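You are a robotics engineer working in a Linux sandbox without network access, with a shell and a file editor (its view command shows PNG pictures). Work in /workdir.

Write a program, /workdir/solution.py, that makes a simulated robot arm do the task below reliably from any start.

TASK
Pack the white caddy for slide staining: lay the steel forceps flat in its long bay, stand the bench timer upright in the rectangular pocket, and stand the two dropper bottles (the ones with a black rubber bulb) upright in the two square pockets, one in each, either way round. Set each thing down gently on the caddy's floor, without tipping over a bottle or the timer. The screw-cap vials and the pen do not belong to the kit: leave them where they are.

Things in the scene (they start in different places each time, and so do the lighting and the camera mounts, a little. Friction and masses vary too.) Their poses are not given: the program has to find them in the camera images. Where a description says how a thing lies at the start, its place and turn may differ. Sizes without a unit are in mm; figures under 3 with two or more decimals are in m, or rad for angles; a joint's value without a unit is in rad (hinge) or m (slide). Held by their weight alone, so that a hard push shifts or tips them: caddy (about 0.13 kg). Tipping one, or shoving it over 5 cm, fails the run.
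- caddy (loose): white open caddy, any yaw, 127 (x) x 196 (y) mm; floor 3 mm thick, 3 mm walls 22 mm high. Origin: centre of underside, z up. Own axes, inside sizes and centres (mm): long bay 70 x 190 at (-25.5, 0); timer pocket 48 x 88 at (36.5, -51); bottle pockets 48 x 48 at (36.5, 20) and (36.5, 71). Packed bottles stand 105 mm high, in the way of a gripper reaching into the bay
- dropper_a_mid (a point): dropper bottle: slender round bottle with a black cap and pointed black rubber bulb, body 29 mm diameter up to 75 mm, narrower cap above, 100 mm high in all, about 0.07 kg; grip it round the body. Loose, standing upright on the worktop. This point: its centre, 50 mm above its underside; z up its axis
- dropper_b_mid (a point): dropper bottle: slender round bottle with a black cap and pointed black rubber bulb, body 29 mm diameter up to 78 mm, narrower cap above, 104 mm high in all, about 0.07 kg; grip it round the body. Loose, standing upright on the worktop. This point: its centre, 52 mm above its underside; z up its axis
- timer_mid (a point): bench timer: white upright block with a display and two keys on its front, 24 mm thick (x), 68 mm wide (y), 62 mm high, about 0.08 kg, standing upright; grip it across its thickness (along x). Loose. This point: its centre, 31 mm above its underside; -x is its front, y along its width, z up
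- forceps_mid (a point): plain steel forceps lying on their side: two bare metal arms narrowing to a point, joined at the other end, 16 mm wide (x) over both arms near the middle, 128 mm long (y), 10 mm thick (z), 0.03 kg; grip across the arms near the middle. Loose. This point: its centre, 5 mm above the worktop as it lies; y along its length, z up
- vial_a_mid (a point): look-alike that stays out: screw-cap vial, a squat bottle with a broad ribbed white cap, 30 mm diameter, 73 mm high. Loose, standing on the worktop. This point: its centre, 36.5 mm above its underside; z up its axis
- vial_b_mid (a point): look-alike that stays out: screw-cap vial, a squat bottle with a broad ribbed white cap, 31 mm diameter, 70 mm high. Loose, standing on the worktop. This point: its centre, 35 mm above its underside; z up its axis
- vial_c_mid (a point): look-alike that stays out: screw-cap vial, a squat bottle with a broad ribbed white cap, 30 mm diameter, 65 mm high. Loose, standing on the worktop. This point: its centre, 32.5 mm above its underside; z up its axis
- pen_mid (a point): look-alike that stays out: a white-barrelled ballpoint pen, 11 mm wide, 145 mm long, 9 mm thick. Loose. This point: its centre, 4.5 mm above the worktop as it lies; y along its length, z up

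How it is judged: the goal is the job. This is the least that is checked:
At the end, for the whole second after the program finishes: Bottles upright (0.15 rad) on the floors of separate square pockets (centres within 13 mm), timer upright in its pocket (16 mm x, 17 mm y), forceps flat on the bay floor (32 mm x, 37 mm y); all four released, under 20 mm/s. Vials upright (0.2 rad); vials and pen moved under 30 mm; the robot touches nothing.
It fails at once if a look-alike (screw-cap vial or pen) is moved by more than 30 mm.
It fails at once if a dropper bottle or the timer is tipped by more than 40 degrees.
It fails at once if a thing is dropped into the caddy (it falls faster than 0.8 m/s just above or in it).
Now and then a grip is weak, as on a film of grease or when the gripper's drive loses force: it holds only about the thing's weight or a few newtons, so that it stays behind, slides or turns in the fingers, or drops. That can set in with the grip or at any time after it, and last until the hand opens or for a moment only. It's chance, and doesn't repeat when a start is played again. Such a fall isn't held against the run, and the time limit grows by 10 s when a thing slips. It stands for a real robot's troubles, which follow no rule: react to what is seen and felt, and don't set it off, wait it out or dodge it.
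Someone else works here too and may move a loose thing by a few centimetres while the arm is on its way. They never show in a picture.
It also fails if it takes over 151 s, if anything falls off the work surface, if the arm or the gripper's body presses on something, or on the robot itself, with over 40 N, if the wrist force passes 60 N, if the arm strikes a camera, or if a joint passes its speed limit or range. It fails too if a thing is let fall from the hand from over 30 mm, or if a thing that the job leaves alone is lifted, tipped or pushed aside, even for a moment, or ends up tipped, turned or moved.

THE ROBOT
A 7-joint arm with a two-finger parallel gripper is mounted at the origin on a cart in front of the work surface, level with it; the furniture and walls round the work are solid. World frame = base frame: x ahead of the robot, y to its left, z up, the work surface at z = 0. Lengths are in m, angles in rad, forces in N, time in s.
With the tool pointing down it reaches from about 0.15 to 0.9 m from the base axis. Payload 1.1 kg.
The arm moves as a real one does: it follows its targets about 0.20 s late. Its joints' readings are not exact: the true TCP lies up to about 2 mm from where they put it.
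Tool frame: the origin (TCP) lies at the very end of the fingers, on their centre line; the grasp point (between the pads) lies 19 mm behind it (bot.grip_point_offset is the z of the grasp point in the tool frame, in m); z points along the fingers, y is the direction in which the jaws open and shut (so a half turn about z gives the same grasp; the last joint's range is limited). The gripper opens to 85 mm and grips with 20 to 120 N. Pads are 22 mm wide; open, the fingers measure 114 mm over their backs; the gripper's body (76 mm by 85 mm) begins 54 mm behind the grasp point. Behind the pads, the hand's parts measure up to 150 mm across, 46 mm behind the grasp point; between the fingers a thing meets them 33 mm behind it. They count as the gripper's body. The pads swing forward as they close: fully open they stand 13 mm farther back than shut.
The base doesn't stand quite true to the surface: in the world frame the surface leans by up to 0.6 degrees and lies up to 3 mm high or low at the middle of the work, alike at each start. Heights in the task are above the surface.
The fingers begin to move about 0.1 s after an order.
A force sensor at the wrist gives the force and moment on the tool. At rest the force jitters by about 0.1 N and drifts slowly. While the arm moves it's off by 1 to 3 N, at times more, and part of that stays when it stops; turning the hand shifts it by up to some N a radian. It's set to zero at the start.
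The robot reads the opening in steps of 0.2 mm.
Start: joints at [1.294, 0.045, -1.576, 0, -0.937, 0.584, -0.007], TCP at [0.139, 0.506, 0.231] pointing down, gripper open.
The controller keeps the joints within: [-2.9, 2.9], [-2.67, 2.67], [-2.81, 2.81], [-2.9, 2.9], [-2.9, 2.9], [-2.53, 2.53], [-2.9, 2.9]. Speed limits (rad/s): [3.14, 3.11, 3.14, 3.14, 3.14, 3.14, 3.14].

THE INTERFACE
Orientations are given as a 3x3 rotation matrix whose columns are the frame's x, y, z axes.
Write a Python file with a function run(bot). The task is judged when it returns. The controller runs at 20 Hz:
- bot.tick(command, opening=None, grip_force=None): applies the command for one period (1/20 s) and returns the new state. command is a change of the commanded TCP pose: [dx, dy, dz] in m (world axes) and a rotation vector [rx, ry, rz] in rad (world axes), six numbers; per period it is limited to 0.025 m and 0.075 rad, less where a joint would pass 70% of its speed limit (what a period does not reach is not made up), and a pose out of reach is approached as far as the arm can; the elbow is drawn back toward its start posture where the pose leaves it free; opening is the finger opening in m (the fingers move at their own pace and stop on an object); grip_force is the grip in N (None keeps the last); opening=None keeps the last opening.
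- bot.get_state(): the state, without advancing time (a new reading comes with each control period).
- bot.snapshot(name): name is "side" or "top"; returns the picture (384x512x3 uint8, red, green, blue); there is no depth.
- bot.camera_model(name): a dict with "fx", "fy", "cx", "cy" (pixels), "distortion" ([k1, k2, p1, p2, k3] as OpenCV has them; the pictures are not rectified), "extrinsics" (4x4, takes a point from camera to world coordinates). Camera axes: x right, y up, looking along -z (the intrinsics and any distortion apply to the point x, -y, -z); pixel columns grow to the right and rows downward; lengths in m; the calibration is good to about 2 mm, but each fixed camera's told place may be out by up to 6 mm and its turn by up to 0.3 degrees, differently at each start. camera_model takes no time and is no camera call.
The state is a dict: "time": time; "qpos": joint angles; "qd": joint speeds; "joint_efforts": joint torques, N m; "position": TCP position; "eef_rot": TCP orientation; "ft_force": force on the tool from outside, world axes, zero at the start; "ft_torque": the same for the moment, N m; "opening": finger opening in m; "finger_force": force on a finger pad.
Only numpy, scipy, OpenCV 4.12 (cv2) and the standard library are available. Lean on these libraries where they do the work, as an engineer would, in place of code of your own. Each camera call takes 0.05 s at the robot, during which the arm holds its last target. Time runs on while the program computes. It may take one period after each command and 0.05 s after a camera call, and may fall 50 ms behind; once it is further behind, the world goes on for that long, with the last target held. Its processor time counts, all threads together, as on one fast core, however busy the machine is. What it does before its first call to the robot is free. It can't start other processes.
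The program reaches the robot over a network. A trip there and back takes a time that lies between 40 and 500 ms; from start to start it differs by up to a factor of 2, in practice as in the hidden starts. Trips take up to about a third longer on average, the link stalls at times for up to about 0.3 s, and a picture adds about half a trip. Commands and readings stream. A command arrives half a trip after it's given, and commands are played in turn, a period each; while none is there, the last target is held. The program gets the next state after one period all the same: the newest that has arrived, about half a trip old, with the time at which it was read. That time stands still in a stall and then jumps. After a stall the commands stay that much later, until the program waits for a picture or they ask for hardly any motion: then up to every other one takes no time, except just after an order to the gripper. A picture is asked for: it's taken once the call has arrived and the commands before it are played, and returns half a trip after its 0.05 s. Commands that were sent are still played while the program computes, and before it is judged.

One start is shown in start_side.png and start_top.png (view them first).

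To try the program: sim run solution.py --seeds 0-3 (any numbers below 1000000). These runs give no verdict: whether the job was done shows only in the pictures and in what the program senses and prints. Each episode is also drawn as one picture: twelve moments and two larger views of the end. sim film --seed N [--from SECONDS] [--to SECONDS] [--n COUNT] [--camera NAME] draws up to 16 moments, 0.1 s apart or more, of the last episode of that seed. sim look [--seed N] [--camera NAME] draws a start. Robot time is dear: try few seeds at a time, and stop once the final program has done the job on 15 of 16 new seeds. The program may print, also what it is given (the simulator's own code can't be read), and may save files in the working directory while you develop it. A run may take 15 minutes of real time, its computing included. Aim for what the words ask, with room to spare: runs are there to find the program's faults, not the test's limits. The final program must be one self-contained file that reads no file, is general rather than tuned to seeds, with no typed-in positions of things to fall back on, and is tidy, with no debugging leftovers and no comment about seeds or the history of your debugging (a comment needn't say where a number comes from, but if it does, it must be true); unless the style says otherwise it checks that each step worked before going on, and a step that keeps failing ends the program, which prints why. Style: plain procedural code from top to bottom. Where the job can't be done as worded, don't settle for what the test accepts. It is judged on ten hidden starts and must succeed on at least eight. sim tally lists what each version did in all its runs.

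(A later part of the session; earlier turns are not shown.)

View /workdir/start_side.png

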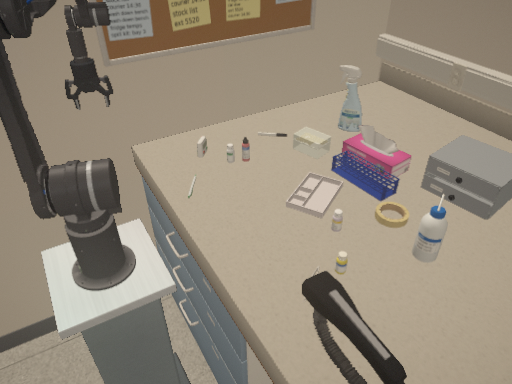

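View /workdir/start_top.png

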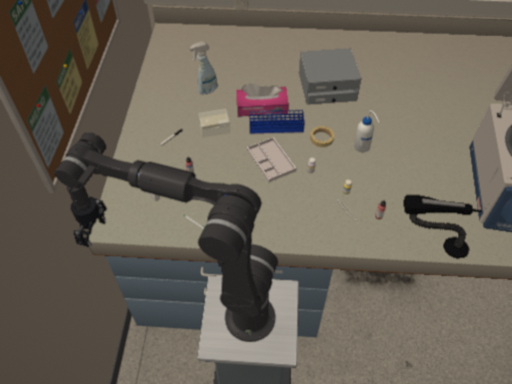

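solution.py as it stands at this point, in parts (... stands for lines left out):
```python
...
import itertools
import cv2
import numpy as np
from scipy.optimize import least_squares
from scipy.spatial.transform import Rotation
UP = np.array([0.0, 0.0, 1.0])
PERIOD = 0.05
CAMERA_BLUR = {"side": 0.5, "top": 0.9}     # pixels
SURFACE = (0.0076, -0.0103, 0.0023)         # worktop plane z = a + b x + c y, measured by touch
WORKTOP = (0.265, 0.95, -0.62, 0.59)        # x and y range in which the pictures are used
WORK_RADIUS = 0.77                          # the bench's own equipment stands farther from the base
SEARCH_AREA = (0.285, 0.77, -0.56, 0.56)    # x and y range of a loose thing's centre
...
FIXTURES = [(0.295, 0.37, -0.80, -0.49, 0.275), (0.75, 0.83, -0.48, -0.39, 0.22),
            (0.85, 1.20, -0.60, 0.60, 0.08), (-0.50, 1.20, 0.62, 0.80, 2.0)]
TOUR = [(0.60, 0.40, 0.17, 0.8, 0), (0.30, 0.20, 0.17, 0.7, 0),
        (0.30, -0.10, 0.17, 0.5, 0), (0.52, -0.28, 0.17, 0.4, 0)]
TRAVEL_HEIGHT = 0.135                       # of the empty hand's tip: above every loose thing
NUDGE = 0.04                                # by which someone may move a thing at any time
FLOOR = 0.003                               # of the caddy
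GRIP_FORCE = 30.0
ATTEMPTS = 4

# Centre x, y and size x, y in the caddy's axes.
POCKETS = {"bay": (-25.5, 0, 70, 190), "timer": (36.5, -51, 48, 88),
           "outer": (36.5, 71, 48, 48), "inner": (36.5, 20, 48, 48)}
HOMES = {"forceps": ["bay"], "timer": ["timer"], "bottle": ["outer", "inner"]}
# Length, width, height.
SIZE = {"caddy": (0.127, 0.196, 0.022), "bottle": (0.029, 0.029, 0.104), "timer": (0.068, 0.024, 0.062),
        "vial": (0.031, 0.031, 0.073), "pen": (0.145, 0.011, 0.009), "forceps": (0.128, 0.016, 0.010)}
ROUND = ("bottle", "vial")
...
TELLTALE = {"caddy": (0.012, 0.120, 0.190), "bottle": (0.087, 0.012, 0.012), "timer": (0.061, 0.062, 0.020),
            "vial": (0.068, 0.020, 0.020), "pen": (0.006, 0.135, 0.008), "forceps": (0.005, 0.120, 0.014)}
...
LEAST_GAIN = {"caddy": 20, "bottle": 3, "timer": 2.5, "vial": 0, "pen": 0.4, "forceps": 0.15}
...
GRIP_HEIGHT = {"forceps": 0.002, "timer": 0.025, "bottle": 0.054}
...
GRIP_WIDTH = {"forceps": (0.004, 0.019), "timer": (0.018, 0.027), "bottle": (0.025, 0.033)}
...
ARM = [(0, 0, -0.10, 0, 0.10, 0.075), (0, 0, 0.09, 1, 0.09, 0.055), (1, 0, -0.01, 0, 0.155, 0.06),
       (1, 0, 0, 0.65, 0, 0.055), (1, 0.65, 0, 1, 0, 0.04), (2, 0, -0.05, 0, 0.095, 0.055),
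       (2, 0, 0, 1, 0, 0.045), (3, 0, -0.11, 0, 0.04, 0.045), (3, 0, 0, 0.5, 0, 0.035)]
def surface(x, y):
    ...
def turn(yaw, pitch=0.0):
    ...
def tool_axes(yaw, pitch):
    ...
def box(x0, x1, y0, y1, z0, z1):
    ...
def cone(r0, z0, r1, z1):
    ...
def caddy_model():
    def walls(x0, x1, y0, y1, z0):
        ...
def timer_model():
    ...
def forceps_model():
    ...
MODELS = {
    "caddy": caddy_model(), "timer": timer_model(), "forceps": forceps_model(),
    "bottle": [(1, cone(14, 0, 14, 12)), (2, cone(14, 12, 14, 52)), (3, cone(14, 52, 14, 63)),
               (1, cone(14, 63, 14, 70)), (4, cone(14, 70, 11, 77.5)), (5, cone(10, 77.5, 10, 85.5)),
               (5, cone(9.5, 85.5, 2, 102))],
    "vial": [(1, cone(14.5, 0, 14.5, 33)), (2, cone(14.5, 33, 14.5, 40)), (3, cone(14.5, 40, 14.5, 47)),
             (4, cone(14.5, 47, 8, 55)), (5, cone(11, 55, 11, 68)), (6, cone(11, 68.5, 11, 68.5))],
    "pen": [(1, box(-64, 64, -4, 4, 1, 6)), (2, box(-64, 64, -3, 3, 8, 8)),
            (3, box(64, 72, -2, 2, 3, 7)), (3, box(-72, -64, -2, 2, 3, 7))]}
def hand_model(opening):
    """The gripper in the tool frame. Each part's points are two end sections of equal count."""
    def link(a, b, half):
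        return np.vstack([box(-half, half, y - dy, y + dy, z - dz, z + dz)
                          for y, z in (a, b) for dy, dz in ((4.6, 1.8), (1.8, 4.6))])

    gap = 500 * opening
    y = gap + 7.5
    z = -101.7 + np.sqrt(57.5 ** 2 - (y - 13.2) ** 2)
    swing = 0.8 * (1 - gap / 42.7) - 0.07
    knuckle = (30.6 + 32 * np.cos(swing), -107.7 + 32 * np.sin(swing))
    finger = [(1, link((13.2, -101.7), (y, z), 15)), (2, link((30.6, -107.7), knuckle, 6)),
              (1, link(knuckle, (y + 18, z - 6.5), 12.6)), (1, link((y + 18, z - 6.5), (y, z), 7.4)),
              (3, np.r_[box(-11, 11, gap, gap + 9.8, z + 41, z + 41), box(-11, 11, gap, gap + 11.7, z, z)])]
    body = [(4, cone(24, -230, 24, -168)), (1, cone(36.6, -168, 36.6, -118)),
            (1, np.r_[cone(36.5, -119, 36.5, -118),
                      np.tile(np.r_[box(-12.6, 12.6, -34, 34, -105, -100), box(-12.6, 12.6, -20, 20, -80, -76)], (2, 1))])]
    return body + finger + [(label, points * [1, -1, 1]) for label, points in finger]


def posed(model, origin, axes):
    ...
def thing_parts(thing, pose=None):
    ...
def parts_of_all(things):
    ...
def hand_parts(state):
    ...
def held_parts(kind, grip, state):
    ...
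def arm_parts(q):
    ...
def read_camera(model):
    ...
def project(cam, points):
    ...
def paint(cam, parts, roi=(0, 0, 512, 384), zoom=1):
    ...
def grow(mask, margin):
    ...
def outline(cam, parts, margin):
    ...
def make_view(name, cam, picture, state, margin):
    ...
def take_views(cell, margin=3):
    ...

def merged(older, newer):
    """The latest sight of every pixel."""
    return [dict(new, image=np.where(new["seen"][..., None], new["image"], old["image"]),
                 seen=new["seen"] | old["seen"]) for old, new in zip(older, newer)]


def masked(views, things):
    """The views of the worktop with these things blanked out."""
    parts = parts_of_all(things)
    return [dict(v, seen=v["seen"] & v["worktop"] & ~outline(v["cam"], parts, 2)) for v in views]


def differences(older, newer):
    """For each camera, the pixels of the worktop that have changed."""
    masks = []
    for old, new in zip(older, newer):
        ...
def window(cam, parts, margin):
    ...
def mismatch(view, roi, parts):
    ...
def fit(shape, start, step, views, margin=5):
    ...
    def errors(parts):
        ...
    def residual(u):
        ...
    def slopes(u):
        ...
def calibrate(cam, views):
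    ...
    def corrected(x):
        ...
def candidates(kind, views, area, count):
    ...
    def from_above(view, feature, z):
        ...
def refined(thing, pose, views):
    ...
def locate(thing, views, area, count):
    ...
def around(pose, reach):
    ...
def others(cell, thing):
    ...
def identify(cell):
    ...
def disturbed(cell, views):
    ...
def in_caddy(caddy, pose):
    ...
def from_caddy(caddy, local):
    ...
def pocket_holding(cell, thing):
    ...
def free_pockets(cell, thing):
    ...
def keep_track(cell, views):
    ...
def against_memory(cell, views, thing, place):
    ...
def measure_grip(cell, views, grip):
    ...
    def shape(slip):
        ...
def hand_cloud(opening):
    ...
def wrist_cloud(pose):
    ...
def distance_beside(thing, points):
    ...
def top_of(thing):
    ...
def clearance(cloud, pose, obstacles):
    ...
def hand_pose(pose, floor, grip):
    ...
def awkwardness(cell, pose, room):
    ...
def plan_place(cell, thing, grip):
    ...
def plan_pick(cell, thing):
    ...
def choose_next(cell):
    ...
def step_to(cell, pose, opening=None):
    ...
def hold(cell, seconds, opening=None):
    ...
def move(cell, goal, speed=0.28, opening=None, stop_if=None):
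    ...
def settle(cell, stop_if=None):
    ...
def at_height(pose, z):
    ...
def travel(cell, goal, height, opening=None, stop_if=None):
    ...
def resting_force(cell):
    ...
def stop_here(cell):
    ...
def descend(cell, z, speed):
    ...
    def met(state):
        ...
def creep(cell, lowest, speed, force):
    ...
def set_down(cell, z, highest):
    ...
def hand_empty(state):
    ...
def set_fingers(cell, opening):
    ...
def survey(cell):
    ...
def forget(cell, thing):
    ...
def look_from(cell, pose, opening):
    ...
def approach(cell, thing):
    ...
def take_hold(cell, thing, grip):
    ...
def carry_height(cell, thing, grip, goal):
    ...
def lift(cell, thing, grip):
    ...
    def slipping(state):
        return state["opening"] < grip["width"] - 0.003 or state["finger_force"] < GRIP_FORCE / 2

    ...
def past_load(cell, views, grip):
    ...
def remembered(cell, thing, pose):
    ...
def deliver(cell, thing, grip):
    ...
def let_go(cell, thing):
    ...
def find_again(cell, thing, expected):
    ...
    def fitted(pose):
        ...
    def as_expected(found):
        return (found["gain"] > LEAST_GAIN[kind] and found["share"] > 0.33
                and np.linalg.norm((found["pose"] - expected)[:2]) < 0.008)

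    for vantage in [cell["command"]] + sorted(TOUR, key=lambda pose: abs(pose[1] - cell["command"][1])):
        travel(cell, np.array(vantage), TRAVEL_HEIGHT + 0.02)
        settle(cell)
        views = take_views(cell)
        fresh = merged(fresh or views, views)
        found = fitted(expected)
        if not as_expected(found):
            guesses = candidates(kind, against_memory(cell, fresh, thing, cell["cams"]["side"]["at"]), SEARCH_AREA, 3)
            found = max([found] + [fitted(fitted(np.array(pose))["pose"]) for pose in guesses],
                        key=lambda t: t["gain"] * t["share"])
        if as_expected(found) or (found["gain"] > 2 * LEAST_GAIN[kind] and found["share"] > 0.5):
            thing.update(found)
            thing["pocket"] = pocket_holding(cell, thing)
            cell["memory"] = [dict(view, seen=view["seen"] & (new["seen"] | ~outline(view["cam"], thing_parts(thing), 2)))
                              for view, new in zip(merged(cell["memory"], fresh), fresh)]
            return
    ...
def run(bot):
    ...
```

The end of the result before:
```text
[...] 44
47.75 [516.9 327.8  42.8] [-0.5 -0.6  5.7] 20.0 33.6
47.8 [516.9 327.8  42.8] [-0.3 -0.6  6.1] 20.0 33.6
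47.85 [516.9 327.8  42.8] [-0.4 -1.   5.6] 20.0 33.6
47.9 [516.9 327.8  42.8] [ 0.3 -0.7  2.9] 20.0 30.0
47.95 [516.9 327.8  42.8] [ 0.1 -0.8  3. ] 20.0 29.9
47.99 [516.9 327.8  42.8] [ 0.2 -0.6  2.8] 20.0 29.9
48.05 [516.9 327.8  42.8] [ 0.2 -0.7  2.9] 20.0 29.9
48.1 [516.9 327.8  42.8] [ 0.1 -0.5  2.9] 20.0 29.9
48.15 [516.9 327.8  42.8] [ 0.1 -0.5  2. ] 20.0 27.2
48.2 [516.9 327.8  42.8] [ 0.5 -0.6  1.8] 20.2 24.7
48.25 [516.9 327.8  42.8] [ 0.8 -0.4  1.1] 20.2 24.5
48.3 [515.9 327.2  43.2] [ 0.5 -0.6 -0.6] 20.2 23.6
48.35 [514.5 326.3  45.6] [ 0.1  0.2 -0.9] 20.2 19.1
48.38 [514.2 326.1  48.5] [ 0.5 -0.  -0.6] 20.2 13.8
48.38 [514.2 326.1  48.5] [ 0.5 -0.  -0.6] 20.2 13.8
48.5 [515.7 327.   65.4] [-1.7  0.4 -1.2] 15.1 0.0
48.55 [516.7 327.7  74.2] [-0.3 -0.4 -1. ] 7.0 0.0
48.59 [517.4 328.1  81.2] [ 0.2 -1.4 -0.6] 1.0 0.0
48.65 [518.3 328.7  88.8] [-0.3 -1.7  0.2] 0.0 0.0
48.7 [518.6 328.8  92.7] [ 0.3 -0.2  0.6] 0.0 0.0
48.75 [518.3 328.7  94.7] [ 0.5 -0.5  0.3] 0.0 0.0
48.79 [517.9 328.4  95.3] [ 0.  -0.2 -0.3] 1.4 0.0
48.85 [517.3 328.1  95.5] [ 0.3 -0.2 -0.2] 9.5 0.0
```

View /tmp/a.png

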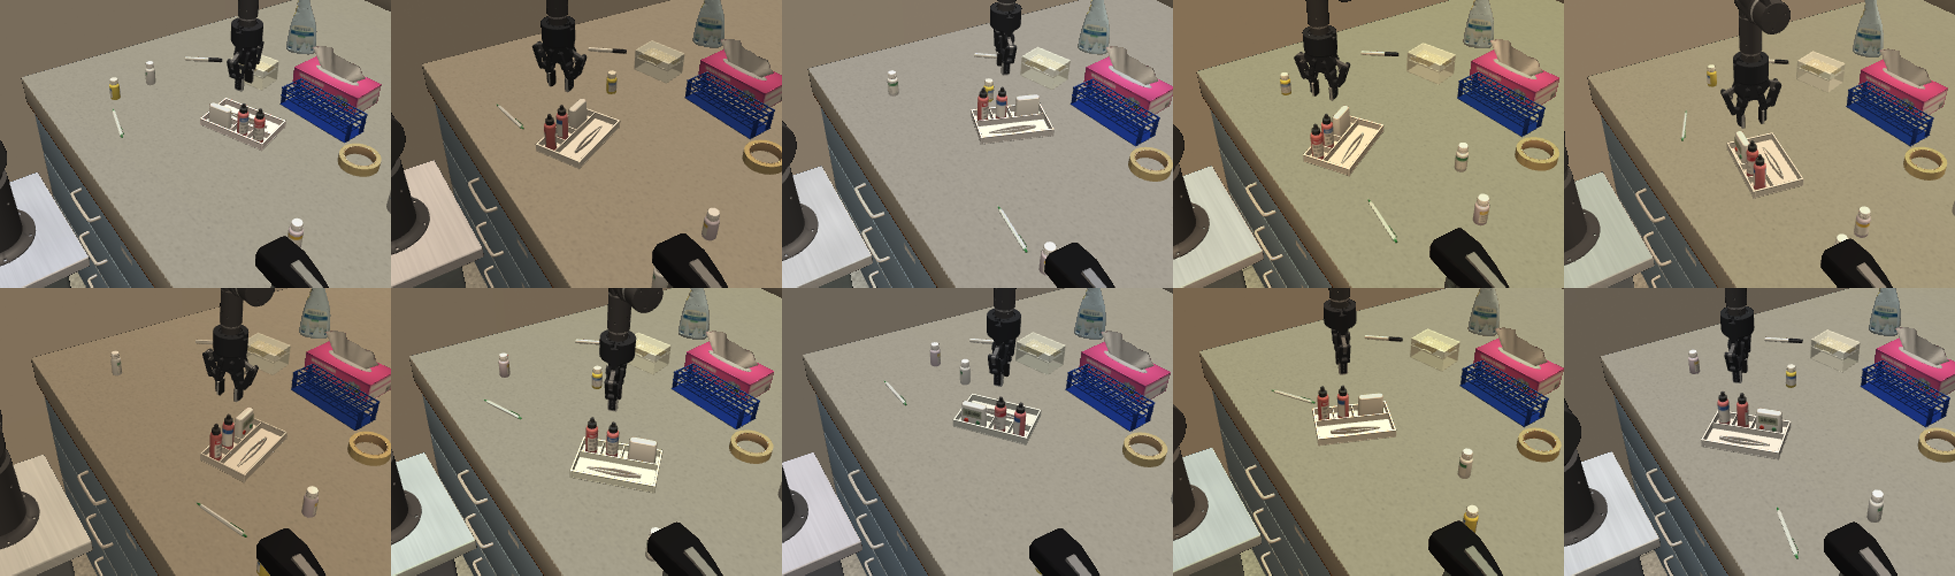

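```bash
cd /workdir; sed -i 's/state\["opening"\] < grip\["width"\] - 0.003 or/state["opening"] < grip["width"] - 0.0013 or/; s/^ATTEMPTS = 4/ATTEMPTS = 5/' solution.py; awk 'length>120{print FILENAME": "FNR}' solution.py; sed -n '1,62p;335,900p' solution.py
```

```text
solution.py: 139
solution.py: 501
solution.py: 592
solution.py: 928
"""Pack the slide-staining caddy: forceps in the bay, timer and dropper bottles in their pockets.

The arm first tours the worktop. That uncovers it for both cameras and shows them the hand at known
places, which calibrates them. Things are found by drawing simple solid models into the pictures and
fitting their poses. Each one is then picked and set down, with a check after every step.

Lengths are in m, except in the models and pockets (mm). A hand pose is (x, y, z, yaw, pitch), with
the jaws level and across the yaw direction; a thing's pose is (x, y, yaw), with its length along x.
"""
import itertools

import cv2
import numpy as np
from scipy.optimize import least_squares
from scipy.spatial.transform import Rotation

UP = np.array([0.0, 0.0, 1.0])
PERIOD = 0.05
CAMERA_BLUR = {"side": 0.5, "top": 0.9}     # pixels
SURFACE = (0.0076, -0.0103, 0.0023)         # worktop plane z = a + b x + c y, measured by touch
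WORKTOP = (0.265, 0.95, -0.62, 0.59)        # x and y range in which the pictures are used
WORK_RADIUS = 0.77                          # the bench's own equipment stands farther from the base
SEARCH_AREA = (0.285, 0.77, -0.56, 0.56)    # x and y range of a loose thing's centre
# Fixed equipment to keep clear of (x range, y range, top): scanner, wash bottle, racks, wall.
FIXTURES = [(0.295, 0.37, -0.80, -0.49, 0.275), (0.75, 0.83, -0.48, -0.39, 0.22),
            (0.85, 1.20, -0.60, 0.60, 0.08), (-0.50, 1.20, 0.62, 0.80, 2.0)]
TOUR = [(0.60, 0.40, 0.17, 0.8, 0), (0.30, 0.20, 0.17, 0.7, 0),
        (0.30, -0.10, 0.17, 0.5, 0), (0.52, -0.28, 0.17, 0.4, 0)]
TRAVEL_HEIGHT = 0.135                       # of the empty hand's tip: above every loose thing
NUDGE = 0.04                                # by which someone may move a thing at any time
FLOOR = 0.003                               # of the caddy
GRIP_FORCE = 30.0
ATTEMPTS = 5

# Centre x, y and size x, y in the caddy's axes.
POCKETS = {"bay": (-25.5, 0, 70, 190), "timer": (36.5, -51, 48, 88),
           "outer": (36.5, 71, 48, 48), "inner": (36.5, 20, 48, 48)}
HOMES = {"forceps": ["bay"], "timer": ["timer"], "bottle": ["outer", "inner"]}
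# Length, width, height.
SIZE = {"caddy": (0.127, 0.196, 0.022), "bottle": (0.029, 0.029, 0.104), "timer": (0.068, 0.024, 0.062),
        "vial": (0.031, 0.031, 0.073), "pen": (0.145, 0.011, 0.009), "forceps": (0.128, 0.016, 0.010)}
ROUND = ("bottle", "vial")
# Height, length and width of the patch by which a thing is first spotted.
TELLTALE = {"caddy": (0.012, 0.120, 0.190), "bottle": (0.087, 0.012, 0.012), "timer": (0.061, 0.062, 0.020),
            "vial": (0.068, 0.020, 0.020), "pen": (0.006, 0.135, 0.008), "forceps": (0.005, 0.120, 0.014)}
# Contrast that a fit must explain to count as a sighting.
LEAST_GAIN = {"caddy": 20, "bottle": 3, "timer": 2.5, "vial": 0, "pen": 0.4, "forceps": 0.15}
# Height of the fingertips above a thing's underside, in the usual packing order.
GRIP_HEIGHT = {"forceps": 0.002, "timer": 0.025, "bottle": 0.054}
# Opening to be expected with the thing in the fingers.
GRIP_WIDTH = {"forceps": (0.004, 0.019), "timer": (0.018, 0.027), "bottle": (0.025, 0.033)}
# Cylinders round the arm: link, then share of its length and offset to the left at both ends, radius.
ARM = [(0, 0, -0.10, 0, 0.10, 0.075), (0, 0, 0.09, 1, 0.09, 0.055), (1, 0, -0.01, 0, 0.155, 0.06),
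       (1, 0, 0, 0.65, 0, 0.055), (1, 0.65, 0, 1, 0, 0.04), (2, 0, -0.05, 0, 0.095, 0.055),
       (2, 0, 0, 1, 0, 0.045), (3, 0, -0.11, 0, 0.04, 0.045), (3, 0, 0, 0.5, 0, 0.035)]


# ---------------------------------------------------------------------------------------------------
# Models: lists of (colour label, corner points) of convex parts

def surface(x, y):
    return SURFACE[0] + SURFACE[1] * x + SURFACE[2] * y
    if len(points) < 2:
        raise RuntimeError(f"the {views[0]['name']} camera does not show the hand")

    def corrected(x):
        return dict(cam, at=cam["at"] + 0.004 * x[:3], R=Rotation.from_rotvec(0.003 * x[3:]).as_matrix() @ cam["R"])

    best = least_squares(lambda x: np.r_[(project(corrected(x), points) - pixels).ravel() / 0.25, x],
                         np.zeros(6), loss="soft_l1", f_scale=2)
    cam.update(corrected(best.x))


def candidates(kind, views, area, count):
    """Likely poses: the best matches of the thing's telltale patch, seen from straight above."""
    height, length, width = TELLTALE[kind]
    cell, rim = 0.003, 0.012
    pad = np.hypot(length, width) / 2 + rim
    x, y = np.mgrid[area[0] - pad:area[1] + pad:cell, area[2] - pad:area[3] + pad:cell]

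    def from_above(view, feature, z):
        pixels = project(view["cam"], np.dstack([x, y, z + surface(x, y)])).astype(np.float32)
        layers = np.dstack([feature * view["seen"], view["seen"]]).astype(np.float32)
        return cv2.remap(layers, pixels.reshape(*x.shape, 2), None, cv2.INTER_LINEAR)

    total = 0
    for view in views:
        red, green, blue = cv2.split(view["image"])
        grey = (red + green + blue) / 3
        if "behind" in view:    # whatever is new
            novelty = np.abs(view["image"] - view["behind"]).max(2)
            flat = from_above(view, np.clip(novelty - 0.03, 0, 0.1), SIZE[kind][2] / 2)
        elif kind == "bottle":    # a black bulb over a red shoulder
            flat = from_above(view, np.clip(-np.maximum(red, green), 0, 0.6), height)
            flat[..., 0] *= from_above(view, np.clip((red - green) / 0.2, 0, 1), 0.066)[..., 0]
        elif kind == "forceps":     # faint streaks, lighter or darker than the worktop
            flat = from_above(view, np.clip(np.abs(grey) - 0.015, 0, 0.08), height)
        else:   # a white top
            flat = from_above(view, np.clip(grey, 0, 0.25), height)
        total = total + flat
    reach = int(pad / cell)
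    u, v = cell * np.mgrid[-reach:reach + 1, -reach:reach + 1]
    yaws = [0.0] if kind in ROUND else np.linspace(0, np.pi, 12 if kind == "timer" else 24, endpoint=False)
    scores = []
    for yaw in yaws:
        outside = np.maximum(np.abs(u * np.cos(yaw) + v * np.sin(yaw)) - length / 2,
                             np.abs(v * np.cos(yaw) - u * np.sin(yaw)) - width / 2)
        kernels = np.clip(0.5 - outside / cell, 0, 1), (outside > cell) & (outside < rim)
        core, ring = (cv2.filter2D(total, -1, (k / k.sum()).astype(np.float32)) for k in kernels)
        scores.append(core[..., 0] / (core[..., 1] + 0.3) - ring[..., 0] / (ring[..., 1] + 0.3))
    score, best_yaw = np.max(scores, axis=0), np.take(yaws, np.argmax(scores, axis=0))
    score[(x < area[0]) | (x > area[1]) | (y < area[2]) | (y > area[3]) | (np.hypot(x, y) > WORK_RADIUS)] = -1
    poses = []
    for _ in range(count):
        at = np.unravel_index(score.argmax(), score.shape)
        poses += [(x[at], y[at], best_yaw[at] + flip) for flip in ((0, np.pi) if kind == "caddy" else (0,))]
        score[np.hypot(x - x[at], y - y[at]) < max(0.025, length / 3)] = -1
    return poses


def refined(thing, pose, views):
    """A copy of the thing with its pose fitted to the views, and the quality of the fit."""
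    free = 2 if thing["kind"] in ROUND else 3
    step = (0.0015, 0.0015, 0.004 / SIZE[thing["kind"]][0])
    values, gain, share = fit(lambda p: thing_parts(thing, (*p, 0)[:3]), pose[:free], step[:free], views)
    return dict(thing, pose=np.array((*values, 0)[:3]), gain=gain, share=share)


def locate(thing, views, area, count):
    found = [refined(thing, pose, views) for pose in candidates(thing["kind"], views, area, count)]
    best = max(found, key=lambda t: t["gain"] * t["share"])
    return refined(thing, best["pose"], views)


def around(pose, reach):
    return pose[0] - reach, pose[0] + reach, pose[1] - reach, pose[1] + reach


def others(cell, thing):
    return [t for t in cell["things"] if t is not thing and t is not cell["held"]]


def identify(cell):
    """Find every loose thing, the plainest first, each in what the earlier ones leave unexplained."""
    for kind in ("caddy", "bottle", "bottle", "timer", "vial", "vial", "vial", "pen", "forceps"):
        thing = {"kind": kind, "floor": 0.0, "pocket": None, "tries": 0}
        thing = locate(thing, masked(cell["memory"], cell["things"]), SEARCH_AREA, 1 if kind == "caddy" else 3)
        if thing["gain"] < LEAST_GAIN[kind]:
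            raise RuntimeError(f"the {kind} cannot be found")
        cell["things"].append(thing)
    for thing in cell["things"]:
        thing.update(refined(thing, thing["pose"], masked(cell["memory"], others(cell, thing))))
    cell["caddy"] = cell["things"][0]


def disturbed(cell, views):
    """The things whose image differs from the remembered one."""
    changes = differences(cell["memory"], masked(views, [t for t in cell["things"] if t["pocket"]]))
    if sum(change.sum() for change in changes) < 10:
        return []
    return [thing for thing in others(cell, None) if not thing["pocket"] and 10 <= sum(
        (change & outline(v["cam"], thing_parts(thing), 1)).sum() for change, v in zip(changes, views))]


def in_caddy(caddy, pose):
    return np.r_[(np.subtract(pose, caddy["pose"]) @ turn(caddy["pose"][2]))[:2], pose[2] - caddy["pose"][2]]


def from_caddy(caddy, local):
    return caddy["pose"] + turn(caddy["pose"][2]) @ local


def pocket_holding(cell, thing):
    """The thing's own kind of pocket, if it stands inside one."""
    x, y, yaw = in_caddy(cell["caddy"], thing["pose"])
    half = np.array(SIZE[thing["kind"]][:2]) / 2
    extent = half if thing["kind"] in ROUND else np.abs(turn(yaw)[:2, :2]) @ half
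    for name in free_pockets(cell, thing):
        centre, size = np.reshape(POCKETS[name], (2, 2)) / 1000
        if np.all(np.abs((x, y) - centre) + extent < size / 2 + 0.004):
            return name
    return None


def free_pockets(cell, thing):
    taken = [t["pocket"] for t in others(cell, thing)]
    return [name for name in HOMES[thing["kind"]] if name not in taken]


def keep_track(cell, views):
    """Find again whatever has been moved, and remember the views. Tells whether anything had moved."""
    moved = False
    for thing in disturbed(cell, views):
        clear = masked(views, others(cell, thing))
        stayed = refined(thing, thing["pose"], clear)
        found = max(stayed, locate(thing, clear, around(thing["pose"], 0.07), 2), key=lambda t: t["gain"] * t["share"])
        shift = np.abs(found["pose"] - thing["pose"])
        swing = abs(np.sin(shift[2])) * SIZE[thing["kind"]][0] / 2
        if found["share"] > 0.25 and max(np.hypot(*shift[:2]), swing) > 0.004:
            print(f"The {thing['kind']} has been moved by {1000 * np.hypot(*shift[:2]):.0f} mm.")
            riders = [t for t in others(cell, thing) if t["floor"] and thing is cell["caddy"]]
            shifted = [dict(t, pose=from_caddy(found, in_caddy(thing, t["pose"]))) for t in riders]
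            cell["memory"] = [dict(view, seen=view["seen"] & ~outline(view["cam"], parts_of_all(
                [thing, found] + riders + shifted), 2)) for view in cell["memory"]]
            for old, new in zip([thing] + riders, [found] + shifted):
                old.update(new)
            moved = True
    cell["memory"] = merged(cell["memory"], views)
    return moved


def against_memory(cell, views, thing, place):
    """The views, set up to fit the thing near this place in front of the remembered scene."""
    result = []
    for view, old in zip(views, cell["memory"]):
        eye = view["cam"]["at"][:2]
        nearer = [t for t in others(cell, thing) if t["kind"] in ("bottle", "timer", "vial")
                  and np.linalg.norm(t["pose"][:2] - eye) < np.linalg.norm(place[:2] - eye)]
        result += masked([dict(view, behind=old["image"], seen=view["seen"] & old["seen"])], nearer)
    return result


def measure_grip(cell, views, grip):
    """How far the held thing has slid down and turned in the fingers; zero where that is not plain."""
    thing, state = cell["held"], views[0]["state"]
    views = against_memory(cell, views, thing, state["position"])

    def shape(slip):
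        return held_parts(thing["kind"], dict(grip, height=grip["height"] + slip[0], pitch=grip["pitch"] + slip[1]), state)

    starts = [(0, 0), (0, -0.35), (0, 0.35)] + [(0.012, 0), (0.026, 0)] * (thing["kind"] != "forceps")
    (slide, tilt), gain, share = max((fit(shape, start, (0.0015, 0.04), views, 12) for start in starts),
                                     key=lambda f: f[1])
    if share < 0.5 or gain < 2 * LEAST_GAIN["forceps"]:
        return 0.0, 0.0
    return max(slide, 0.0), tilt * (abs(tilt) > 0.17)


# ---------------------------------------------------------------------------------------------------
# Grasp planning

def hand_cloud(opening):
    """Points on the gripper in the tool frame, a little broader than the model for the pictures."""
    shares = np.linspace(0, 1, 8)[:, None, None]
    return np.vstack([((1 - shares) * p[:len(p) // 2] + shares * p[len(p) // 2:]).reshape(-1, 3)
                      for _, p in hand_model(opening)[1:]]) * [1.25, 1.03, 1] / 1000


def wrist_cloud(pose):
    """Points on the wrist, whose housing juts out sideways, square to the forearm and to the hand."""
    back = -tool_axes(*pose[3:])[:, 2]
    outward = (pose[:3] + 0.42 * back)[:2]
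    right = np.cross(np.r_[outward / np.hypot(*outward), -0.3], back)
    right /= np.linalg.norm(right)
    axes = np.column_stack([np.cross(back, right), back, right])
    housing = [cone(0.04, z, 0.04, z + 0.02) + (0, 0.308, 0) for z in np.arange(-0.04, 0.1, 0.04)]
    tube = [cone(0.038, z, 0.038, z + 0.02)[:, [0, 2, 1]] for z in np.arange(0.17, 0.3, 0.04)]
    return pose[:3] + np.vstack(housing + tube) @ axes.T


def distance_beside(thing, points):
    """Level distance from each point to the thing's footprint."""
    x, y, yaw = thing["pose"]
    half = np.array(SIZE[thing["kind"]][:2]) / 2
    local = np.abs((points[:, :2] - (x, y)) @ turn(yaw)[:2, :2])
    return np.hypot(*local.T) - half[0] if thing["kind"] in ROUND else (local - half).max(1)


def top_of(thing):
    return surface(*thing["pose"][:2]) + thing["floor"] + SIZE[thing["kind"]][2]


def clearance(cloud, pose, obstacles):
    """Room round the hand and wrist at this pose, and so on their way straight down to it."""
    points = np.vstack([pose[:3] + cloud @ tool_axes(*pose[3:]).T, wrist_cloud(pose)])
    x, y, z = points.T
    rooms = [np.max([x0 - x, x - x1, y0 - y, y - y1, z - top], axis=0).min() for x0, x1, y0, y1, top in FIXTURES]
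    rooms += [np.maximum(distance_beside(thing, points), z - top_of(thing)).min()
              for thing in obstacles if np.linalg.norm(pose[:2] - thing["pose"][:2]) < 0.25]
    return min(rooms)


def hand_pose(pose, floor, grip):
    """Where the hand is when a thing in this grip stands at this pose."""
    x, y, yaw = pose
    x, y = x + grip["along"] * np.cos(yaw), y + grip["along"] * np.sin(yaw)
    bearing = np.arctan2(y, x)
    yaw = bearing + (yaw - bearing + np.pi) % (2 * np.pi) - np.pi
< truncated lines 293-306 >
...pi / 2)
    shifts = itertools.product((0, -0.005), (0, -0.01, 0.01, -0.02, 0.02)) if pocket == "bay" else [(0, 0)]
    cloud = hand_cloud(grip["width"] + 0.012)
    obstacles = [t for t in others(cell, thing) if t is not cell["caddy"]]
    options = []
    for yaw, (dx, dy) in itertools.product(yaws, shifts):
        target = from_caddy(cell["caddy"], [x + dx, y + dy, yaw])
        pose = hand_pose(target, FLOOR, grip)
        room = clearance(cloud, pose, obstacles)
        options.append((awkwardness(cell, pose, room) + 500 * abs(dx) + 150 * abs(dy), room, target))
    return min(options, key=lambda option: option[0])


def plan_pick(cell, thing):
    """Best way to take the thing: (cost, room, hand pose, opening, grip)."""
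    kind = thing["kind"]
    yaws = thing["pose"][2] + (np.arange(24) * np.pi / 12 if kind == "bottle" else np.array([0, np.pi]))
    pitches = (0,) if kind == "bottle" else (0, -0.3, 0.3, -0.55, 0.55)
    alongs = {"bottle": (0,), "timer": (0, -0.008, 0.008, -0.016, 0.016), "forceps": (0, -0.012, 0.012, -0.024, 0.024)}[kind]
    raises = (0, 0.007, 0.014) if kind == "timer" else (0,)
    clouds = {spare: hand_cloud(SIZE[kind][1] + spare) for spare in (0.026, 0.014)}
    obstacles = [t for t in others(cell, thing) if t is not cell["caddy"] or not thing["floor"]]
    options = []
    for along, pitch, higher, yaw, spare in itertools.product(alongs, pitches, raises, yaws, clouds):
        grip = {"along": along, "pitch": pitch, "height": GRIP_HEIGHT[kind] + higher + 0.011 * abs(np.sin(pitch))}
        pose = hand_pose((*thing["pose"][:2], yaw), thing["floor"], grip)
        room = clearance(clouds[spare], pose, obstacles)
        cost = awkwardness(cell, pose, room) + 150 * (abs(along) + higher) + 10 * abs(pitch) + 200 * (0.026 - spare)
        options.append((cost, room, pose, SIZE[kind][1] + spare, grip))
    return min(options, key=lambda option: option[0])


def choose_next(cell):
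    """The next thing in the usual order, unless another thing of the kit is in the hand's way to it."""
    first, *rest = [t for kind in GRIP_HEIGHT for t in cell["things"] if t["kind"] == kind and not t["pocket"]]
    room = plan_pick(cell, first)[1]
    near = [t for t in rest if np.linalg.norm((t["pose"] - first["pose"])[:2]) < 0.15]
    if room < 0.008 and near:
        blocker = min(near, key=lambda t: plan_pick(dict(cell, things=others(cell, t)), first)[0])
        if plan_pick(dict(cell, things=others(cell, blocker)), first)[1] > room + 0.002:
            return blocker if plan_pick(cell, blocker)[1] > room else first
    return first


# ---------------------------------------------------------------------------------------------------
# Motion

def step_to(cell, pose, opening=None):
    old = cell["command"]
    spin = Rotation.from_matrix(tool_axes(*pose[3:]) @ tool_axes(*old[3:]).T).as_rotvec()
    cell["command"] = np.array(pose, float)
    return cell["bot"].tick(np.r_[pose[:3] - old[:3], spin], opening, GRIP_FORCE)


def hold(cell, seconds, opening=None):
    return [step_to(cell, cell["command"], opening) for _ in range(round(seconds / PERIOD))]


def move(cell, goal, speed=0.28, opening=None, stop_if=None):
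    """Move in a straight line with a smooth start and stop. False if stop_if(state) ended it early."""
    start = cell["command"]
    way = np.array(goal, float) - start
    distance = np.linalg.norm(way[:3])
    twist = way[3] - np.arctan2(goal[1], goal[0]) + np.arctan2(start[1], start[0])
    seconds = max(distance / speed, np.sqrt(6 * distance / 1.2), np.linalg.norm(way[3:]) / 0.9, abs(twist), PERIOD)
    for share in np.linspace(0, 1, int(seconds / PERIOD) + 2)[1:]:
        state = step_to(cell, start + way * share ** 2 * (3 - 2 * share), opening)
        if stop_if and stop_if(state):
            return False
    return True


def settle(cell, stop_if=None):
    """Wait until the arm has caught up with its target. False if stop_if(state) ended the wait."""
    for _ in range(50):
        state = step_to(cell, cell["command"])
        if stop_if and stop_if(state):
            return False
        if np.linalg.norm(state["position"] - cell["command"][:3]) < 0.002 and np.abs(state["qd"]).max() < 0.02:
            return True
    raise RuntimeError("the arm does not reach its target")


def at_height(pose, z):
    return np.r_[pose[:2], z, pose[3:]]


def travel(cell, goal, height, opening=None, stop_if=None):
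    """Up to the height, across, and down to the goal."""
    if np.abs(goal - cell["command"])[[0, 1, 3, 4]].max() < 0.004:
        return move(cell, goal, 0.18, opening, stop_if)
    height = max(height, goal[2])
    return (move(cell, at_height(cell["command"], max(height, cell["command"][2])), 0.18, None, stop_if)
            and move(cell, at_height(goal, height), 0.28, opening, stop_if)
            and move(cell, goal, 0.18, None, stop_if))


def resting_force(cell):
    return np.mean([state["ft_force"][2] for state in hold(cell, 0.15)])


def stop_here(cell):
    """Take back the part of the way that the arm has not yet followed."""
    goal = np.r_[cell["bot"].get_state()["position"], cell["command"][3:]]
    for pose in np.linspace(cell["command"], goal, int(np.linalg.norm(goal - cell["command"]) / 0.015) + 2)[1:]:
        step_to(cell, pose)


def descend(cell, z, speed):
    """Go straight down. False if the hand met something on the way."""
    base = resting_force(cell)

    def met(state):
        return state["ft_force"][2] - base > 5

    if move(cell, at_height(cell["command"], z), speed, stop_if=met) and settle(cell, met):
        return True
    stop_here(cell)
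    return False


def creep(cell, lowest, speed, force):
    """Lower the held thing slowly until the upward force reaches this level or the thing is lost.

    Returns False if neither happens."""
    heights = np.r_[np.arange(cell["command"][2], lowest, -speed * PERIOD), np.full(9, min(lowest, cell["command"][2]))]
    for z in heights:
        state = step_to(cell, at_height(cell["command"], z))
        if state["ft_force"][2] > force or hand_empty(state):
            stop_here(cell)
            return True
    return False


def set_down(cell, z, highest):
    """Lower the held thing until it bears on something, which is expected with the hand at height z.

    Returns False if it does so with the hand above the highest height."""
    while creep(cell, z + 0.002, 0.008, resting_force(cell) + 2):
        move(cell, cell["command"] + [0, 0, 0.004, 0, 0])
        hold(cell, 0.4)
        if creep(cell, cell["command"][2] - 0.007, 0.003, resting_force(cell) + 1.5):
            return cell["command"][2] < highest
    creep(cell, z - 0.003, 0.002, resting_force(cell) + 1.2)
    return True


def hand_empty(state):
    return state["opening"] < 0.003


def set_fingers(cell, opening):
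    """Order an opening and wait for the fingers to stop. Returns the opening they reach."""
    readings = hold(cell, 0.3, opening)
    for _ in range(50):
        readings += hold(cell, PERIOD)
        last, earlier = readings[-1], readings[-4]
        arrived = abs(last["opening"] - opening) < 0.002 or (opening == 0 and last["finger_force"] > 5)
        stalled = len(readings) > 24 and last["time"] > earlier["time"]
        if abs(last["opening"] - earlier["opening"]) < 0.0005 and (arrived or stalled):
            break
    return readings[-1]["opening"]


# ---------------------------------------------------------------------------------------------------
# The job

def survey(cell):
    """Tour the worktop until a full set of pictures shows one unchanged scene, then calibrate."""
    pictures = [take_views(cell, 5)]
    memory, waiting, visited = pictures[0], list(TOUR), []
    while waiting:
        pose = waiting.pop(0)
        move(cell, pose, 0.3)
        settle(cell)
        views = take_views(cell, 5)
        if len(pictures) <= len(TOUR):
            pictures.append(views)
        if sum(change.sum() for change in differences(memory, views)) > 25 and cell["bot"].get_state()["time"] < 15:
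            memory, waiting, visited = views, waiting + visited[::-1], []
        memory = merged(memory, views)
        visited.append(pose)
    for cam, views in zip(cell["cams"].values(), zip(*pictures)):
        calibrate(cam, list(views))
    cell["memory"] = memory


def forget(cell, thing):
    """Replace the thing's remembered image by bare worktop, or by nothing where that is not what it hid."""
    for view in cell["memory"]:
        own = outline(view["cam"], thing_parts(thing), 2)
        rest = outline(view["cam"], parts_of_all(others(cell, thing)), 1)
        view["image"] = view["image"] * ~own[..., None]
        view["seen"] = view["seen"] & ~(own & (rest | ~view["worktop"]))


def look_from(cell, pose, opening):
    """Take the empty hand to this pose and look. Tells whether anything had moved."""
    travel(cell, pose, TRAVEL_HEIGHT, opening)
    settle(cell)
    return keep_track(cell, take_views(cell))


def approach(cell, thing):
    """Bring the open fingers round the thing, following it if it is moved. Returns the grip, or None."""
    for _ in range(ATTEMPTS):
        _, room, pose, opening, grip = plan_pick(cell, thing)
        if room < 0:
            raise RuntimeError(f"there is no room to take the {thing['kind']} without touching its neighbours")
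        hover = at_height(pose, max(top_of(thing) + 0.02, 0.05))
        if room < NUDGE and hover[2] < TRAVEL_HEIGHT - 0.02:
            if look_from(cell, at_height(pose, TRAVEL_HEIGHT), opening):
                continue
        if look_from(cell, hover, opening):
            continue
        if not descend(cell, pose[2], 0.06):
            print(f"The hand met something on its way down to the {thing['kind']}.")
            return None
        if not any(t is thing for t in disturbed(cell, take_views(cell))):
            return grip
        look_from(cell, hover, opening)
    return None


def take_hold(cell, thing, grip):
    """Close the fingers, and test the grip by pressing the thing lightly against what it stands on."""
    kind, planned = thing["kind"], cell["command"][2]
    base = resting_force(cell)
    grip["width"] = set_fingers(cell, 0.0)
    if not GRIP_WIDTH[kind][0] < grip["width"] < GRIP_WIDTH[kind][1]:
        print(f"The fingers closed to {1000 * grip['width']:.0f} mm, which is not the {kind}.")
        return False
    lowest = planned - min(0.003, GRIP_HEIGHT[kind])
    if cell["bot"].get_state()["finger_force"] < GRIP_FORCE / 2 or not creep(cell, lowest, 0.003, base + 2.5):
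        print(f"The grip on the {kind} is weak.")
        return False
    grip["height"] += cell["bot"].get_state()["position"][2] - planned
    return True


def carry_height(cell, thing, grip, goal):
    """Height for the fingertips at which the hand and its load clear everything along the way."""
    way = np.linspace(cell["command"][:2], goal[:2], 60)
    reach = SIZE[thing["kind"]][0] / 2 + abs(grip["along"]) + 0.02
    height = cell["command"][2]
    for other in others(cell, thing):
        gap = distance_beside(other, way).min() - (0 if other["pocket"] else NUDGE)
        if gap < reach:
            height = max(height, top_of(other) + grip["height"] + 0.025)
        elif gap < 0.08:
            height = max(height, top_of(other) + 0.01)
    return height


def lift(cell, thing, grip):
    """Raise the thing to its carrying height. If it slips on the way, put it back and return False."""
    def slipping(state):
        return state["opening"] < grip["width"] - 0.0013 or state["finger_force"] < GRIP_FORCE / 2

    origin = cell["command"]
    goal = hand_pose(plan_place(cell, thing, grip)[2], FLOOR, grip)
    raised = at_height(origin, carry_height(cell, thing, grip, goal))
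    if move(cell, raised, 0.12, stop_if=slipping) and settle(cell, slipping):
        return True
    print(f"The {thing['kind']} is slipping as it is lifted.")
    if settle(cell, hand_empty):
        longest_slide = SIZE[thing["kind"]][2] - grip["height"] + 0.005
        descend(cell, min(cell["command"][2], origin[2] + longest_slide), 0.06)
        set_down(cell, origin[2], np.inf)
    return False


def past_load(cell, views, grip):
    """The views with the held thing blanked out, wherever it may have slid to."""
    load = [part for drop in (0, 0.015, 0.03) for part in
            held_parts(cell["held"]["kind"], dict(grip, height=grip["height"] + drop), views[0]["state"])]
    return [dict(v, seen=v["seen"] & ~outline(v["cam"], load, 4)) for v in views]


def remembered(cell, thing, pose):
    """Whether the side camera has a current record of the scene behind the thing at this pose."""
    side = cell["memory"][0]
    return side["seen"][outline(side["cam"], thing_parts(thing, pose), 0)].mean() > 0.7


def deliver(cell, thing, grip):
    """Carry the held thing to its pocket and set it down. Returns where it should now be found."""
    kind, corrections, overviews = thing["kind"], 0, 0
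    for _ in range(2 * ATTEMPTS):
        _, room, target = plan_place(cell, thing, grip)
        if room < 0:
            raise RuntimeError(f"there is no room to set the {kind} into its pocket")
        goal = hand_pose(target, FLOOR, grip)
        overview = overviews < 2 and not remembered(cell, thing, target)
        hover = at_height(goal, goal[2] + (0.16 if overview else 0.04))
        if not (travel(cell, hover, carry_height(cell, thing, grip, goal), stop_if=hand_empty)
                and settle(cell, hand_empty)):
            print(f"The {kind} has slipped out of the fingers.")
            return target
        views = take_views(cell)
        slide, tilt = measure_grip(cell, views, grip)
        overviews += overview
        if keep_track(cell, past_load(cell, views, dict(grip, pitch=grip["pitch"] + tilt))) or overview:
            continue
        if tilt and corrections < 2:
            print(f"The {kind} has turned in the fingers by {np.degrees(tilt):.0f} degrees.")
            grip["pitch"] = np.clip(grip["pitch"] + tilt, -0.7, 0.7)
            corrections += 1
            continue
        descend(cell, goal[2] + min(0.022 + slide, 0.04), 0.04)
        if set_down(cell, goal[2], goal[2] + slide + 0.014):
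            return target
        print(f"The {kind} meets something above the caddy's floor.")
        move(cell, at_height(goal, goal[2] + 0.16), 0.12)
        settle(cell)
        views = past_load(cell, take_views(cell), grip)
        keep_track(cell, views)
        caddy = cell["caddy"]
        caddy.update(refined(caddy, caddy["pose"], masked(views, others(cell, caddy))))
    raise RuntimeError(f"the {kind} does not go into its pocket")


def let_go(cell, thing):
    """Open the fingers just clear of the thing and draw straight up."""
    set_fingers(cell, max(cell["bot"].get_state()["opening"], SIZE[thing["kind"]][1] - 0.002) + 0.012)
    cell["held"] = None
    move(cell, at_height(cell["command"], max(cell["command"][2], TRAVEL_HEIGHT + 0.02)), 0.12)
```

```bash
cd /workdir; python3 - <<'E'
import re
s=open('solution.py').read()
def rep(a,b):
    global s
    assert s.count(a)==1,a
    s=s.replace(a,b)
rep('''with its length along x.
''','''with its length along x.
The dict `cell` holds the robot, its commanded pose, the cameras, the things, and the remembered
picture of the scene from each camera.
''')
rep('''max(cell["bot"].get_state()["opening"], SIZE[thing["kind"]][1] - 0.002) + 0.012)''','''max(cell["bot"].get_state()["opening"] + 0.003, SIZE[thing["kind"]][1] + RELEASE))''')
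rep('hand_cloud(grip["width"] + 0.012)','hand_cloud(SIZE[thing["kind"]][1] + RELEASE)')
rep('ATTEMPTS = 5\n','RELEASE = 0.010                             # the fingers open this much wider than a thing to let it go\nATTEMPTS = 5\n')
i=s.index('def candidates');j=s.index('def refined');s=s[:i]+re.sub(r'\bcell\b','grid',s[i:j])+s[j:]
rep('''    body = [(4, cone(24, -230, 24, -168)), (1, cone(36.6, -168, 36.6, -118)),
            (1, np.r_[cone(36.5, -119, 36.5, -118),
                      np.tile(np.r_[box(-12.6, 12.6, -34, 34, -105, -100), box(-12.6, 12.6, -20, 20, -80, -76)], (2, 1))])]''',
'''    palm = np.r_[box(-12.6, 12.6, -34, 34, -105, -100), box(-12.6, 12.6, -20, 20, -80, -76)]
    body = [(4, cone(24, -230, 24, -168)), (1, cone(36.6, -168, 36.6, -118)),
            (1, np.r_[cone(36.5, -119, 36.5, -118), palm, palm])]''')
rep('''        return held_parts(thing["kind"], dict(grip, height=grip["height"] + slip[0], pitch=grip["pitch"] + slip[1]), state)''',
'''        slipped = dict(grip, height=grip["height"] + slip[0], pitch=grip["pitch"] + slip[1])
        return held_parts(thing["kind"], slipped, state)''')
rep('gain < 2 * LEAST_GAIN["forceps"]:\n        return 0.0','gain < 0.3:\n        return 0.0')
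rep('''(0, -0.008, 0.008, -0.016, 0.016), "forceps"''','''(0, -0.008, 0.008, -0.016, 0.016),
              "forceps"''')
rep('''            cell["memory"] = [dict(view, seen=view["seen"] & (new["seen"] | ~outline(view["cam"], thing_parts(thing), 2)))
                              for view, new in zip(merged(cell["memory"], fresh), fresh)]
''','''            cell["memory"] = merged(outdated(cell["memory"], [thing]), fresh)
''')
rep('''            cell["memory"] = [dict(view, seen=view["seen"] & ~outline(view["cam"], parts_of_all(
                [thing, found] + riders + shifted), 2)) for view in cell["memory"]]
''','''            cell["memory"] = blanked(cell["memory"], [thing, found] + riders + shifted)
''')
s=s.replace('outdated(','blanked(')
rep('''def masked(views, things):
    """The views of the worktop with these things blanked out."""
    parts = parts_of_all(things)
    return [dict(v, seen=v["seen"] & v["worktop"] & ~outline(v["cam"], parts, 2)) for v in views]
''','''def blanked(views, things):
    parts = parts_of_all(things)
    return [dict(v, seen=v["seen"] & ~outline(v["cam"], parts, 2)) for v in views]


def masked(views, things):
    """The views of the worktop alone, with these things blanked out."""
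    return [dict(v, seen=v["seen"] & v["worktop"]) for v in blanked(views, things)]
''')
rep('''        if sum(change.sum() for change in differences(memory, views)) > 25 and cell["bot"].get_state()["time"] < 15:''',
'''        changed = sum(change.sum() for change in differences(memory, views)) > 25
        if changed and cell["bot"].get_state()["time"] < 15:''')
open('solution.py','w').write(s)
E
awk 'length>120{print FILENAME": "FNR}' solution.py; tail -62 solution.py; sim run solution.py --seeds 100-107 | grep -vE "drawn|printed" | sed 's/(forces smoothed.*limit)//'
```

```text
    """Open the fingers just clear of the thing and draw straight up."""
    set_fingers(cell, max(cell["bot"].get_state()["opening"] + 0.003, SIZE[thing["kind"]][1] + RELEASE))
    cell["held"] = None
    move(cell, at_height(cell["command"], max(cell["command"][2], TRAVEL_HEIGHT + 0.02)), 0.12)


def find_again(cell, thing, expected):
    """Look for the thing where it is expected, then everywhere, and note where it has ended up."""
    kind, fresh = thing["kind"], None

    def fitted(pose):
        inside = np.all(np.abs(in_caddy(cell["caddy"], pose)[:2]) < np.divide(SIZE["caddy"][:2], 2))
        return refined(dict(thing, floor=FLOOR * inside), pose, against_memory(cell, fresh, thing, pose))

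    def as_expected(found):
        return (found["gain"] > LEAST_GAIN[kind] and found["share"] > 0.33
                and np.linalg.norm((found["pose"] - expected)[:2]) < 0.008)

    for vantage in [cell["command"]] + sorted(TOUR, key=lambda pose: abs(pose[1] - cell["command"][1])):
        travel(cell, np.array(vantage), TRAVEL_HEIGHT + 0.02)
        settle(cell)
        views = take_views(cell)
        fresh = merged(fresh or views, views)
        found = fitted(expected)
        if not as_expected(found):
            guesses = candidates(kind, against_memory(cell, fresh, thing, cell["cams"]["side"]["at"]), SEARCH_AREA, 3)
            found = max([found] + [fitted(fitted(np.array(pose))["pose"]) for pose in guesses],
                        key=lambda t: t["gain"] * t["share"])
        if as_expected(found) or (found["gain"] > 2 * LEAST_GAIN[kind] and found["share"] > 0.5):
            thing.update(found)
            thing["pocket"] = pocket_holding(cell, thing)
            cell["memory"] = merged(blanked(cell["memory"], [thing]), fresh)
            return
    raise RuntimeError(f"the {kind} cannot be found again; it may have fallen over")


def run(bot):
    cv2.setNumThreads(1)
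    state = bot.get_state()
    yaw = np.arctan2(state["eef_rot"][1][0], state["eef_rot"][0][0])
    cell = {"bot": bot, "command": np.r_[state["position"], yaw, 0.0], "things": [], "held": None,
            "cams": {name: read_camera(bot.camera_model(name)) for name in CAMERA_BLUR}}
    try:
        survey(cell)
        identify(cell)
        while sum(t["pocket"] is not None for t in cell["things"]) < len(POCKETS):
            thing = choose_next(cell)
            thing["tries"] += 1
            if thing["tries"] > ATTEMPTS:
                raise RuntimeError(f"the {thing['kind']} is still not packed after {ATTEMPTS} tries")
            grip = approach(cell, thing)
            expected = thing["pose"]
            forget(cell, thing)
            if grip and take_hold(cell, thing, grip):
                cell["held"] = thing
                if lift(cell, thing, grip):
                    expected = deliver(cell, thing, grip)
            let_go(cell, thing)
            find_again(cell, thing, expected)
        print("The caddy is packed.")
    except RuntimeError as reason:
        print(f"Stopped: {reason}.")
seed 100: ran (83.87 s, 4.03 s of it while the program computed)
  peaks : {'wrist_N': 7.48, 'joint_speed': 0.41}
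    The caddy is packed.
seed 101: ran (89.61 s, 4.28 s of it while the program computed)
  peaks : {'wrist_N': 7.05, 'joint_speed': 0.37}
    The caddy is packed.
seed 102: ran (102.27 s, 4.81 s of it while the program computed)
  peaks : {'wrist_N': 7.32, 'joint_speed': 0.36}; upsets: ['dropper_a was moved 26 mm at 1.9 s']
    The grip on the timer is weak.
    The grip on the timer is weak.
    The caddy is packed.
seed 103: ran (87.97 s, 4.45 s of it while the program computed)
  peaks : {'wrist_N': 6.75, 'joint_speed': 0.34}; upsets: ['dropper_a was moved 18 mm at 3.4 s']
    The caddy is packed.
seed 104: ran (96.49 s, 4.77 s of it while the program computed)
  peaks : {'wrist_N': 8.26, 'joint_speed': 0.45}
    The grip on the bottle is weak.
    The caddy is packed.
seed 105: ran (85.75 s, 4.34 s of it while the program computed)
  peaks : {'wrist_N': 11.3, 'joint_speed': 0.46}; upsets: ['dropper_a was moved 29 mm at 1.8 s']
    The caddy is packed.
seed 106: ran (82.83 s, 4.33 s of it while the program computed)
  peaks : {'wrist_N': 7.79, 'joint_speed': 0.36}
    The caddy is packed.
seed 107: ran (83.23 s, 4.3 s of it while the program computed)
  peaks : {'wrist_N': 7.07, 'joint_speed': 0.41}
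    The caddy is packed.
8 run
```

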